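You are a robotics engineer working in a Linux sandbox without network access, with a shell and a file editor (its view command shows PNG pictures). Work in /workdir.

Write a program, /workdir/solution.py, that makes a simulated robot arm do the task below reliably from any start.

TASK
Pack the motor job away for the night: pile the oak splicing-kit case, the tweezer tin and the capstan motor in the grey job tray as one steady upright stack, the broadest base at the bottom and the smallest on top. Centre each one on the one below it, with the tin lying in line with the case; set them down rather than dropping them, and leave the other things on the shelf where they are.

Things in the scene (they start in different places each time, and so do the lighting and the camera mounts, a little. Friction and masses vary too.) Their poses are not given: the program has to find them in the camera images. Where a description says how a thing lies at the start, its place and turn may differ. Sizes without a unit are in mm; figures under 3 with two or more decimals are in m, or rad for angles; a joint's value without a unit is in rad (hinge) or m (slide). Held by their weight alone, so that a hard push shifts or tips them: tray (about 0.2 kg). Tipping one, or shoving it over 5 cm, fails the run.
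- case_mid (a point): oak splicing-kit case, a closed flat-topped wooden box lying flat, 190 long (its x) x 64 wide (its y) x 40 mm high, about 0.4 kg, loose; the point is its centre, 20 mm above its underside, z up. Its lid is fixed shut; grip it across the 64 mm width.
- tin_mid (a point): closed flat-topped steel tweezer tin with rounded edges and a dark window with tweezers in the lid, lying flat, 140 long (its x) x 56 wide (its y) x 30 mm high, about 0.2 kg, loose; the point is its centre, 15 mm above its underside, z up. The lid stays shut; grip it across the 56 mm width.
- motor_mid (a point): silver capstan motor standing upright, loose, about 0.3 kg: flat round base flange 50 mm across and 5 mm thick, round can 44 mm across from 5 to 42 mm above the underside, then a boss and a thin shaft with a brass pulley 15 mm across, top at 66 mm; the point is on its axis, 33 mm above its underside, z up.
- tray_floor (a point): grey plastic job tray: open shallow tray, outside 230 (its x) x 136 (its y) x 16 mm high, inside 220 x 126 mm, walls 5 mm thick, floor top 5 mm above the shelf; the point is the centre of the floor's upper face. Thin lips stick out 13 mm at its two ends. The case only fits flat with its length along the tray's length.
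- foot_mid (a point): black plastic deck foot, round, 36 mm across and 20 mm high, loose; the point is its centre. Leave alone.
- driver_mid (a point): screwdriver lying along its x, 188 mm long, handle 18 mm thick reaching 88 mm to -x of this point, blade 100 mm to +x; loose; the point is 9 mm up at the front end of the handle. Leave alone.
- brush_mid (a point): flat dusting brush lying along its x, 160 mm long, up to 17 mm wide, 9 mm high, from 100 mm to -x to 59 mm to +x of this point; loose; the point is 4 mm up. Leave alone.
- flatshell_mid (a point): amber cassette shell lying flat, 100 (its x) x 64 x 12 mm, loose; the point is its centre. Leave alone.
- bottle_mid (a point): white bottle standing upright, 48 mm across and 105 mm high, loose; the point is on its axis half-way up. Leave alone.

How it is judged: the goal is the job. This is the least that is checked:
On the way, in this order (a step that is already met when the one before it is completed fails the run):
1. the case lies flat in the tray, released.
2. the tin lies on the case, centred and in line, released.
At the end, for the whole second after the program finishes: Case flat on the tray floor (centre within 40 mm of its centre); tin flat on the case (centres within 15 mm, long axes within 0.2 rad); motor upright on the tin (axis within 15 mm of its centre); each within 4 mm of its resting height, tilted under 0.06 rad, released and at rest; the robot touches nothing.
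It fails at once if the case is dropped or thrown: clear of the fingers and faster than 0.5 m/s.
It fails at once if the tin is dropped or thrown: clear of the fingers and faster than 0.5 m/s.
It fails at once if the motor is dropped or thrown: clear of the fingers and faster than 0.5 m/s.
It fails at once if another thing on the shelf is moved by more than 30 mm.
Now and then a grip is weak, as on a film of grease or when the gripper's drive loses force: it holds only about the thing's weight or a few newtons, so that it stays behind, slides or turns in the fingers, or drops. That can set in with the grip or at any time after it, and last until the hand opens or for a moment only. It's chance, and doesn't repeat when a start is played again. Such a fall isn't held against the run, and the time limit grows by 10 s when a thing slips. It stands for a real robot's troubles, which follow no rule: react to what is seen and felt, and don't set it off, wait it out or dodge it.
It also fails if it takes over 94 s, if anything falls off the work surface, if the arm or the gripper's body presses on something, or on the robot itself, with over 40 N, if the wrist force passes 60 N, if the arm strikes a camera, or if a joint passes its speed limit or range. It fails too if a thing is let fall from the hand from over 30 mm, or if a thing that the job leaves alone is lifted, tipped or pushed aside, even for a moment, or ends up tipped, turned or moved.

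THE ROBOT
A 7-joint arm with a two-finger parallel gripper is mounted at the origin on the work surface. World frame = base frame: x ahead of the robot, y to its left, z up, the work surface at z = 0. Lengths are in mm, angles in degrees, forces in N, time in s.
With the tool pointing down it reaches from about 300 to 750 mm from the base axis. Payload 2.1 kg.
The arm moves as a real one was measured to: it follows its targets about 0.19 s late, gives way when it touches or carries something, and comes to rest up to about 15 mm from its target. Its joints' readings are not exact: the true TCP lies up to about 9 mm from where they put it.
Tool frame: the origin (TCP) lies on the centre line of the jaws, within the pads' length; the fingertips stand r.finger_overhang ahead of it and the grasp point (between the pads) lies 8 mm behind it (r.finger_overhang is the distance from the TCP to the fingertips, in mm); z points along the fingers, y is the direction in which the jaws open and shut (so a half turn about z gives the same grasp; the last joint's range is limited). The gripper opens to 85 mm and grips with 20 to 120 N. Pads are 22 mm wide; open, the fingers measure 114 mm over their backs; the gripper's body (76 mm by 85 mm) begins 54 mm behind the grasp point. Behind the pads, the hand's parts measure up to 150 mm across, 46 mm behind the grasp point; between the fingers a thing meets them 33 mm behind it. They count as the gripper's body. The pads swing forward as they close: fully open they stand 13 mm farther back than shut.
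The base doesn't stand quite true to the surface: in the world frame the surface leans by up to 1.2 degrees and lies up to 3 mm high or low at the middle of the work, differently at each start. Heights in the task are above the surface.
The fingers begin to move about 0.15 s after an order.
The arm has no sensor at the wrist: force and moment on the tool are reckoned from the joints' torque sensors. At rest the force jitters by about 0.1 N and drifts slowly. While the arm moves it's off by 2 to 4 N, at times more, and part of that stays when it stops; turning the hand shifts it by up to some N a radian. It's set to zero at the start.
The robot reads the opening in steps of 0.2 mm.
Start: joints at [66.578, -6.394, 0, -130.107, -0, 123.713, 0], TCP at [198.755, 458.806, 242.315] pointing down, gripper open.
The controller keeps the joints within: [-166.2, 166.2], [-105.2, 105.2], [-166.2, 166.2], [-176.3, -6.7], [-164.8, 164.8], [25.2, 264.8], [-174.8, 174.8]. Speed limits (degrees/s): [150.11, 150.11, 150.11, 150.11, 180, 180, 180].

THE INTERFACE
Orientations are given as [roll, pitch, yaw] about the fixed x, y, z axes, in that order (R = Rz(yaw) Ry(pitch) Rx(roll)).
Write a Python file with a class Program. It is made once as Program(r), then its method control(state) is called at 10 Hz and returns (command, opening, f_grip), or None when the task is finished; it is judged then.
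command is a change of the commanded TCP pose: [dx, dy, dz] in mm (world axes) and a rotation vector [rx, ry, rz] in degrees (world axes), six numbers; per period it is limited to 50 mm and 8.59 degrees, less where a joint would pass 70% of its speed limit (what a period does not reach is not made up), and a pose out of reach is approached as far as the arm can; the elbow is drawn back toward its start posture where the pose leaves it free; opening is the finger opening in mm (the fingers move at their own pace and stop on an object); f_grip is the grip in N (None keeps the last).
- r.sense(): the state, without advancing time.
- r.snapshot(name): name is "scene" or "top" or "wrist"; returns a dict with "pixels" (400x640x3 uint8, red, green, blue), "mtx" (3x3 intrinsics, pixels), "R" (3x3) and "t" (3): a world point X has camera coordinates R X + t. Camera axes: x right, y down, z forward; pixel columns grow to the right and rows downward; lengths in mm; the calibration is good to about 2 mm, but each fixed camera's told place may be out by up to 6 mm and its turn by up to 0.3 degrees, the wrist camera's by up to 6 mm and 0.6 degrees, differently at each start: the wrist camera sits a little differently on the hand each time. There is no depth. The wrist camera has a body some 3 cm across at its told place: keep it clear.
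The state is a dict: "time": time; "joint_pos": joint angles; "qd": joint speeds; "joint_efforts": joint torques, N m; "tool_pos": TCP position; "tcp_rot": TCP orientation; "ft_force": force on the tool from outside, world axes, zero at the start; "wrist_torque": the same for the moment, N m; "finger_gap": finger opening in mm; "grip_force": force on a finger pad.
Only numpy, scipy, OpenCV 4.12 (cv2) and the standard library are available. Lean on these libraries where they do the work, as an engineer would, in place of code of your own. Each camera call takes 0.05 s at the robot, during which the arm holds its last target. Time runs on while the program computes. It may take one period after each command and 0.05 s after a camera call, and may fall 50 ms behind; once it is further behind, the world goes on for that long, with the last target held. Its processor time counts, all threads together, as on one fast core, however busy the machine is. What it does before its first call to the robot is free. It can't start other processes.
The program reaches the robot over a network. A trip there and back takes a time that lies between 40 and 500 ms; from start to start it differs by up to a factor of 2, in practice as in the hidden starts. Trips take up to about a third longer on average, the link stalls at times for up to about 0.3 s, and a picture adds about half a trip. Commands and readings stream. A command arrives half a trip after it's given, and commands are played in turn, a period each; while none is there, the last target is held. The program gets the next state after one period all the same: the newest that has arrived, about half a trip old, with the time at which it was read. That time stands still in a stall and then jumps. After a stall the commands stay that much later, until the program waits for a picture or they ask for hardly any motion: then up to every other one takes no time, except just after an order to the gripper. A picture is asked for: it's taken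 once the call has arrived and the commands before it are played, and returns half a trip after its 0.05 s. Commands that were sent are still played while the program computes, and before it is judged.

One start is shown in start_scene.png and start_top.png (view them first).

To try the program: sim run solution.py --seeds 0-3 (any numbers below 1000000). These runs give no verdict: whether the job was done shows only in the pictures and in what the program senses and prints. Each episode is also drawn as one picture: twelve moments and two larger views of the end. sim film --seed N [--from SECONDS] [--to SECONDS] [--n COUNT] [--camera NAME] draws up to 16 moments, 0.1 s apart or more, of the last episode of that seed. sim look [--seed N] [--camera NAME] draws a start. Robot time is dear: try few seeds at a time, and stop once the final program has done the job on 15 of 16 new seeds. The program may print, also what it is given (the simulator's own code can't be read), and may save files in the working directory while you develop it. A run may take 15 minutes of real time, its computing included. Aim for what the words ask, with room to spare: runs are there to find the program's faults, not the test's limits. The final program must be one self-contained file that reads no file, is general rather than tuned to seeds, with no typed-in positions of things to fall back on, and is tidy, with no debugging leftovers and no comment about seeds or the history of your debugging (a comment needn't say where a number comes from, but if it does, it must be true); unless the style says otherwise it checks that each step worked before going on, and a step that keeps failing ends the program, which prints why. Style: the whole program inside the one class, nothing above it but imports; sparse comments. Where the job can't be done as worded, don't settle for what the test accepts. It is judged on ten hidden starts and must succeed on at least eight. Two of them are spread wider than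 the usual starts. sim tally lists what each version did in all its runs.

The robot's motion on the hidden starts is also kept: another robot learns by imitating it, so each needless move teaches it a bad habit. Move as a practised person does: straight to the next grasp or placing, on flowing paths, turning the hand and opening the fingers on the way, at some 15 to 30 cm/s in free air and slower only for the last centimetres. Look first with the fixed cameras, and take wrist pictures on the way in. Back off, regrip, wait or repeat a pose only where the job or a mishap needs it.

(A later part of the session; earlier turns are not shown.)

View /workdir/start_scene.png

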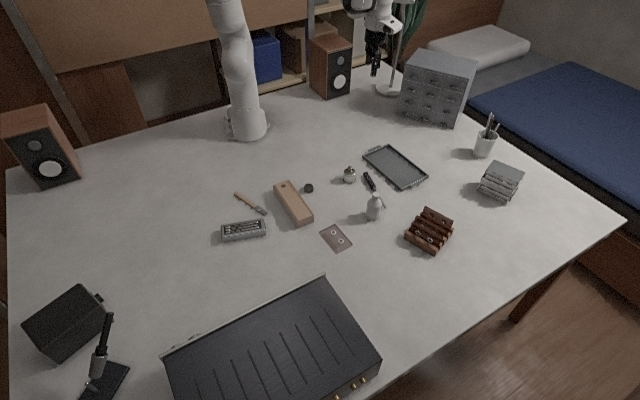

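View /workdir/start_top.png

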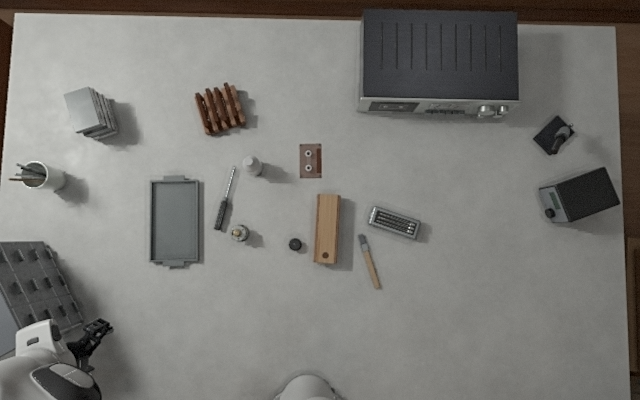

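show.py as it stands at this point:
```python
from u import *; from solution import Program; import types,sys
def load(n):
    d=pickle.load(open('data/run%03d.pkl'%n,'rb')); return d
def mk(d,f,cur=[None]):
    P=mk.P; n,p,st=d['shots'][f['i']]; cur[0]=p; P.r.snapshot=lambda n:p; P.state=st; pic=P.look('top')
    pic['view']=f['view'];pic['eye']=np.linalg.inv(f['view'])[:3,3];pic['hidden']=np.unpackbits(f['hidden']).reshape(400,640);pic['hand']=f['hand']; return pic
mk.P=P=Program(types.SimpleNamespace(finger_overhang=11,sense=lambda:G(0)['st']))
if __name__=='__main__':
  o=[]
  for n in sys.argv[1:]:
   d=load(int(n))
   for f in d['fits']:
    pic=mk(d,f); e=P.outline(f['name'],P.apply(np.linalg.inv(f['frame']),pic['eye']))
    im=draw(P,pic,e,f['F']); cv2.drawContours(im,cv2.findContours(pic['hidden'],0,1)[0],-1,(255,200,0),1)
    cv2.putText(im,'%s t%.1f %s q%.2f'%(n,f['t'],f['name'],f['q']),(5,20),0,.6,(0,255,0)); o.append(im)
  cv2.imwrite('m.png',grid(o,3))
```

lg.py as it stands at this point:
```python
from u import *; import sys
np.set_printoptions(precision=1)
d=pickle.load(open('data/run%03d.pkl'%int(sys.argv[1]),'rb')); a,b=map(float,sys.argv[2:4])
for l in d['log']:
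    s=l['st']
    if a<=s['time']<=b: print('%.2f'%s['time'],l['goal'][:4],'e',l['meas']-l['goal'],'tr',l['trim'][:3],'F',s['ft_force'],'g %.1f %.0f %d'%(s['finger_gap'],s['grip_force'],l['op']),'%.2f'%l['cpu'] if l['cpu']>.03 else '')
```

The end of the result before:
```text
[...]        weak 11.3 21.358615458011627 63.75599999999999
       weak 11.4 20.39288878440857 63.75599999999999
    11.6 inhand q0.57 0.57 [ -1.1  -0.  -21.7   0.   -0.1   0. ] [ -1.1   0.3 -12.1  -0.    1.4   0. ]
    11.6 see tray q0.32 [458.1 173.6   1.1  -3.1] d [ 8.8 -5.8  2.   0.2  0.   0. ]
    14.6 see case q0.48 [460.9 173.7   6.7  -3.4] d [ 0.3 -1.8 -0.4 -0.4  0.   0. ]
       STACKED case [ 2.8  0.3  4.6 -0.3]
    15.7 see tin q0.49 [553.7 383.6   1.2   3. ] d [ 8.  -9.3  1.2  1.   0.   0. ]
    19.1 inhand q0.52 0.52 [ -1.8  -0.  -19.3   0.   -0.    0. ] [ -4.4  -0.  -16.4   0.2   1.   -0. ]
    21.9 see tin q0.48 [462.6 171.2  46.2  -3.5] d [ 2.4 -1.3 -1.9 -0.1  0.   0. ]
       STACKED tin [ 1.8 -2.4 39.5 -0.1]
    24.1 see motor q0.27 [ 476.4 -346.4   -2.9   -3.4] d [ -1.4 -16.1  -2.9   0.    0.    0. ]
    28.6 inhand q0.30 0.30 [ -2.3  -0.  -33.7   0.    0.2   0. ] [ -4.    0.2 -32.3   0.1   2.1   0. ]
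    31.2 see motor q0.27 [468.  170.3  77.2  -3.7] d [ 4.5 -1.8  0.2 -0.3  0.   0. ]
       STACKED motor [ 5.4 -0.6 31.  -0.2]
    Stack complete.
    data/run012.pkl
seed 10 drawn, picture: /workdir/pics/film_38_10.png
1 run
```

View /workdir/pics/film_36_8.png

```bash
cd /workdir; python3 show.py 9 12; python3 lg.py 9 19.3 21; python3 lg.py 11 14.3 15.5;python3 lg.py 12 10.2 12
```

View /workdir/m.png

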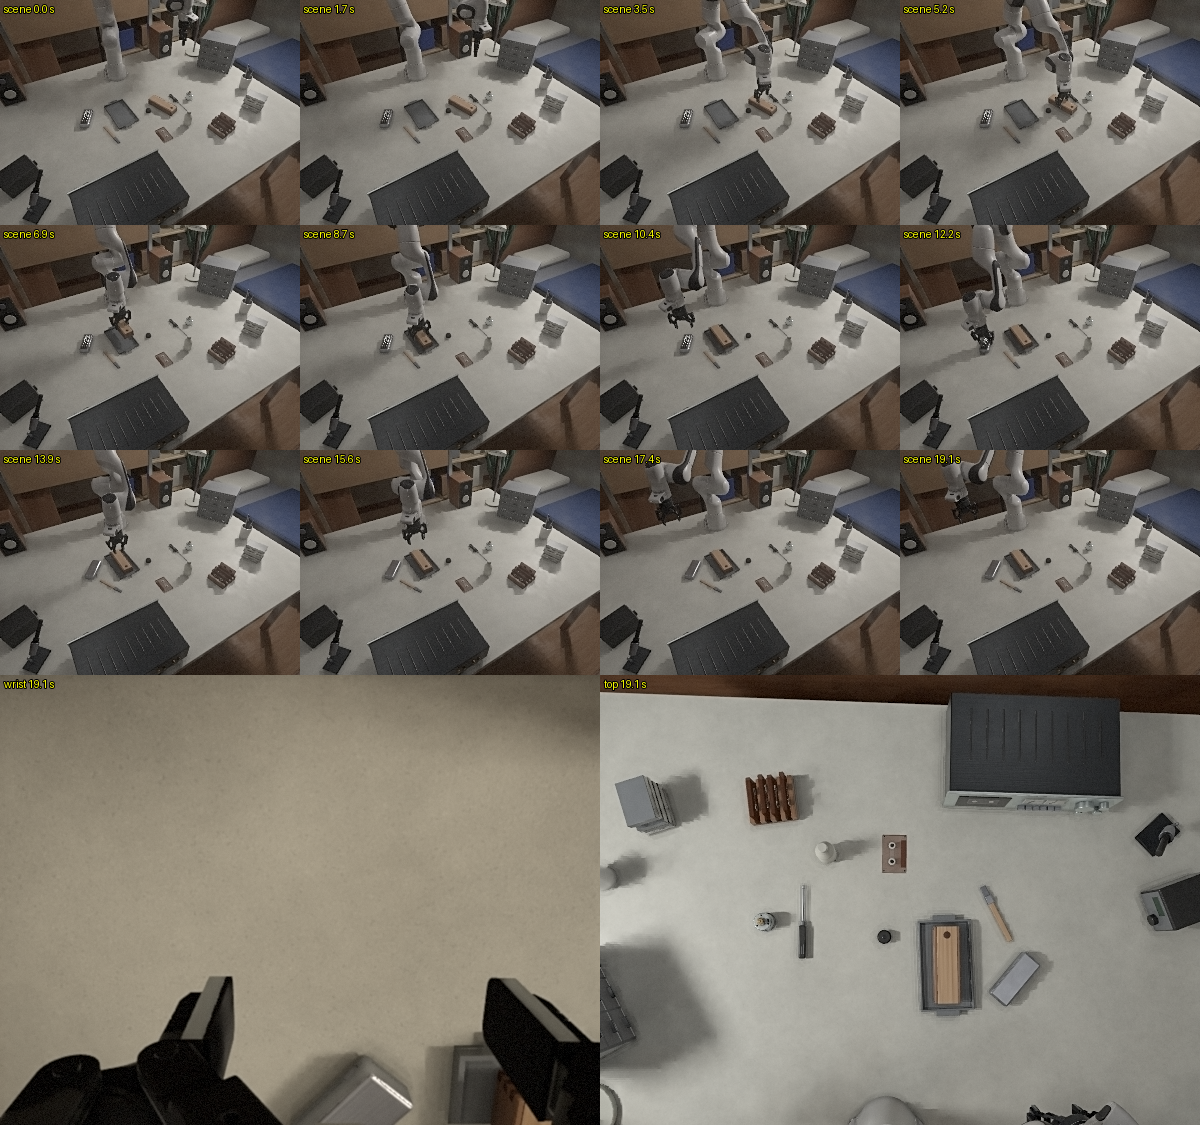

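```text
19.32 [442.6 415.   65.2  -1.7] e [-0.9 -5.4 20.1 -0.3  0.8 -0.7] tr [4.7 5.3 4.2] F [ 2.  -0.5 -0.5] g 54.6 67 42 
19.43 [442.6 415.   62.5  -1.7] e [-0.5 -3.8 16.6 -0.2  0.7 -0.6] tr [4.4 5.3 4.2] F [ 1.9 -0.9 -0.9] g 54.6 67 42 
19.52 [442.6 415.   60.   -1.7] e [-0.8 -1.7 12.8 -0.1  0.5 -0.4] tr [4.6 4.7 4.2] F [ 1.8  0.2 -1.6] g 54.6 67 42 
19.62 [442.6 415.   57.5  -1.7] e [-1.3 -0.2 10.1  0.1  0.4 -0.3] tr [5.  4.  4.2] F [ 1.3 -0.7 -1.6] g 54.6 67 42 
19.73 [442.6 415.   55.   -1.7] e [-1.6  0.4  8.9  0.2  0.3 -0.3] tr [5.4 3.4 4.2] F [ 1.5  0.2 -1.9] g 54.6 67 42 
19.82 [442.6 415.   52.5  -1.7] e [-0.5  1.  10.8  0.2  0.1 -0.2] tr [5.1 2.9 4.2] F [ 0.8  1.  -0.1] g 54.6 67 42 
19.93 [442.6 415.   58.1  -1.7] e [ 0.5  0.8  5.   0.1 -0.1 -0.2] tr [5.1 2.9 4.2] F [0.9 0.6 1.7] g 54.6 68 76 
20.02 [442.6 415.   58.1  -1.7] e [ 1.3  0.7  5.   0.1 -0.2 -0.2] tr [5.1 2.9 4.2] F [0.9 0.7 3. ] g 54.6 68 76 
20.12 [442.6 415.   58.1  -1.7] e [ 1.5  0.7  5.   0.1 -0.3 -0.2] tr [5.1 2.9 4.2] F [2.  0.6 0.1] g 55.3 41 76 
20.23 [442.6 415.   58.5  -1.7] e [ 2.  -0.1  4.1  0.1 -0.3 -0.3] tr [5.1 2.9 4.2] F [ 1.9  0.2 -0.2] g 68.9 0 76 
20.32 [442.1 415.   62.1  -1.7] e [ 3.3 -1.   0.4  0.  -0.4 -0.4] tr [5.1 2.9 4.2] F [ 2.   0.1 -0. ] g 76.0 0 76 
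20.43 [440.9 415.   70.8  -1.7] e [ 4.9 -1.5 -8.4  0.  -0.4 -0.5] tr [5.1 2.9 4.2] F [2.4 0.3 0.5] g 76.0 0 76 
20.52 [439.  415.1  84.7  -1.7] e [  6.9  -1.7 -22.4   0.   -0.5  -0.5] tr [5.1 2.9 4.2] F [2.3 0.7 0.6] g 76.0 0 76 
20.62 [436.6 415.1 101.8  -1.7] e [  9.3  -1.3 -39.2   0.1  -0.5  -0.5] tr [2.9 3.7 4. ] F [ 2.2  0.7 -0.1] g 76.0 0 76 
20.73 [434.3 415.2 118.9  -1.7] e [ 12.5   0.3 -53.4   0.2  -0.8  -0.3] tr [1.3 3.3 4.8] F [ 1.8  0.2 -1.6] g 76.0 0 76 
20.82 [432.6 414.7 133.4  -1.7] e [ 15.    3.4 -59.7   0.2  -1.1   0. ] tr [-0.4  2.1  5.3] F [ 3.6  0.4 -2.1] g 76.0 0 76 
20.93 [433.4 410.4 146.2  -1.7] e [ 12.9   9.5 -58.5   0.   -1.2   0.2] tr [-1.6  1.   5.6] F [ 2.2  1.1 -1.6] g 76.0 0 76 
14.39 [ 492.4 -342.7   15.    28.7] e [ 2.4  0.7  1.   0.  -0.6  0.3] tr [ 4.4 -4.9 -0.6] F [-0.1 -2.9 -1.1] g 54.9 68 42 
14.49 [ 492.4 -342.7   18.    28.7] e [ 2.8 -0.1 -1.7  0.1 -0.7  0.2] tr [ 3.7 -4.4 -1.1] F [-0.4 -2.6 -3. ] g 54.9 68 42 
14.59 [ 492.4 -342.7   25.4   28.7] e [  2.2  -0.3 -10.2   0.2  -0.6   0.3] tr [ 3.5 -4.2 -0.9] F [-1.   0.1  5.3] g 54.9 69 42 
14.69 [ 492.4 -342.7   37.2   28.7] e [  2.2  -0.3 -22.    0.4  -0.5   0.3] tr [ 3.2 -4.1 -0.4] F [-0.7 -1.2  2.3] g 54.9 69 42 
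14.79 [ 492.4 -342.1   51.7   28.7] e [  2.3  -1.  -36.4   0.5  -0.4   0.2] tr [ 2.9 -4.   0.7] F [-1.1 -1.  -0.3] g 54.9 69 42 
14.89 [ 492.7 -337.1   66.5   28.5] e [  2.3  -6.5 -50.4   0.8  -0.2   0.1] tr [ 2.5 -3.7  2.1] F [-1.  -0.6 -3.1] g 54.9 68 42 
14.99 [ 493.5 -324.9   81.3   28.1] e [  2.7 -20.4 -61.3   1.1  -0.2  -0.4] tr [ 1.7 -2.8  3.2] F [-1.5 -1.3 -3.5] g 55.7 17 42 
15.09 [ 494.7 -305.5   95.8   27.4] e [  3.7 -41.2 -66.    1.7  -0.2  -0.8] tr [ 0.4 -1.7  3.5] F [-1.3 -0.1 -3.8] g 55.7 11 42 
15.19 [ 495.6 -291.2  102.9   26.9] e [  5.7 -54.2 -57.3   1.9  -0.4  -0.9] tr [-1.4 -1.   3.9] F [-2.2 -2.3 -0.9] g 49.5 0 78 
15.29 [ 496.  -285.2  105.8   26.7] e [  8.8 -53.9 -40.9   1.6  -0.7  -0.8] tr [-4.  -0.3  4.3] F [-1.2 -2.6 -2.4] g 42.0 0 78 
15.39 [ 496.  -285.2  105.8   26.7] e [ 10.9 -40.5 -22.3   1.   -1.   -0.6] tr [-6.2  0.3  4.2] F [-1.4 -2.4 -0.6] g 42.0 0 78 
15.49 [ 496.  -285.2  105.8   26.7] e [ 11.6 -23.1  -8.1   0.7  -1.1  -0.4] tr [-8.4  0.9  3.6] F [-1.  -1.9  0. ] g 54.0 0 78 
10.24 [435.4 126.   22.1 -11. ] e [-3.   0.6 17.8 -0.2  0.4  0. ] tr [ 6.5  0.2 -0.1] F [1.5 0.9 0.3] g 85.1 0 85 
10.34 [435.4 126.   21.9 -11. ] e [-2.4  0.5 10.9 -0.2  0.4  0. ] tr [ 6.6  0.2 -0.3] F [ 0.7  1.4 -0.1] g 85.1 0 85 
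10.44 [435.4 126.   21.9 -11. ] e [-1.9  0.4  5.1 -0.2  0.3  0.1] tr [ 6.6  0.1 -0.3] F [ 0.2  1.4 -0.6] g 85.1 0 50 
10.54 [435.4 126.   21.9 -11. ] e [-1.5  0.4  1.4 -0.2  0.3  0.1] tr [6.6 0.1 0. ] F [ 0.6  1.2 -0.6] g 85.1 0 50 
10.64 [435.4 126.   21.9 -11. ] e [-1.   0.5 -0.2 -0.3  0.3  0.1] tr [ 6.5 -0.   0.3] F [0.6 0.9 0.1] g 85.1 0 50 
10.74 [435.4 126.   21.9 -11. ] e [-0.5  0.3 -0.3 -0.3  0.3  0.1] tr [ 6.3 -0.   0.4] F [0.7 0.9 0.5] g 72.9 0 50 
10.84 [435.4 126.   22.3 -11. ] e [ 1.3  1.   0.8 -0.3  0.1  0.2] tr [ 5.3 -0.4 -0.4] F [ 1.6  0.7 -2.4] g 68.1 68 50 
10.94 [435.4 126.   25.9 -11. ] e [ 1.1  0.9 -3.3 -0.3  0.1  0.2] tr [ 5.1 -0.6 -0.5] F [-0.9  0.9  3.9] g 68.1 69 50 
11.04 [435.4 126.   34.2 -11. ] e [  1.    0.7 -12.   -0.3   0.1   0.1] tr [ 4.9 -0.6 -0.3] F [-0.2  0.5 -3.4] g 63.3 63 50 
11.14 [434.8 126.2  46.7 -10.9] e [  1.1   0.4 -25.5  -0.4   0.2   0.1] tr [ 5.  -0.6  0.6] F [0.2 1.8 0.8] g 63.8 22 50 
11.24 [430.6 127.5  60.9  -9.6] e [  5.3  -0.9 -39.6  -1.7   0.2   0.1] tr [ 5.  -0.7  1.9] F [-0.2  1.4 -1.6] g 63.8 21 50 
11.34 [422.7 130.1  73.5  -7.2] e [ 14.1  -3.3 -50.8  -4.1   0.    0.2] tr [ 4.5 -0.8  3.1] F [-0.4  0.4 -2.7] g 63.8 21 50 
11.44 [415.2 133.   81.5  -4.8] e [ 23.2  -5.8 -53.   -6.5  -0.2   0.3] tr [ 3.2 -0.9  4.1] F [-0.  -0.4 -3.3] g 63.8 20 50 
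11.54 [414.2 137.9  82.9  -3.5] e [ 24.5 -10.4 -44.   -7.1  -0.2   0.2] tr [ 1.4 -0.6  4.8] F [ 1.3  1.1 -7. ] g 63.3 72 50 
11.64 [421.3 145.5  78.3  -3.3] e [ 15.2 -16.6 -26.3  -5.6  -0.1   0.1] tr [-2.7  1.1  8.2] F [ 1.3  1.5 -5.2] g 63.3 72 50 0.11
11.87 [434.9 153.8  69.5  -3.2] e [-11.2 -17.1   5.3  -2.   -0.3   0.2] tr [-3.3 -0.2  8.3] F [ 0.4  1.3 -3.6] g 63.3 72 50 
11.97 [448.5 162.1  58.4  -3.1] e [-28.6 -22.9  19.3  -1.5  -0.4   0.2] tr [-1.7 -0.3  7.6] F [ 0.7  0.7 -5. ] g 63.3 72 50
```

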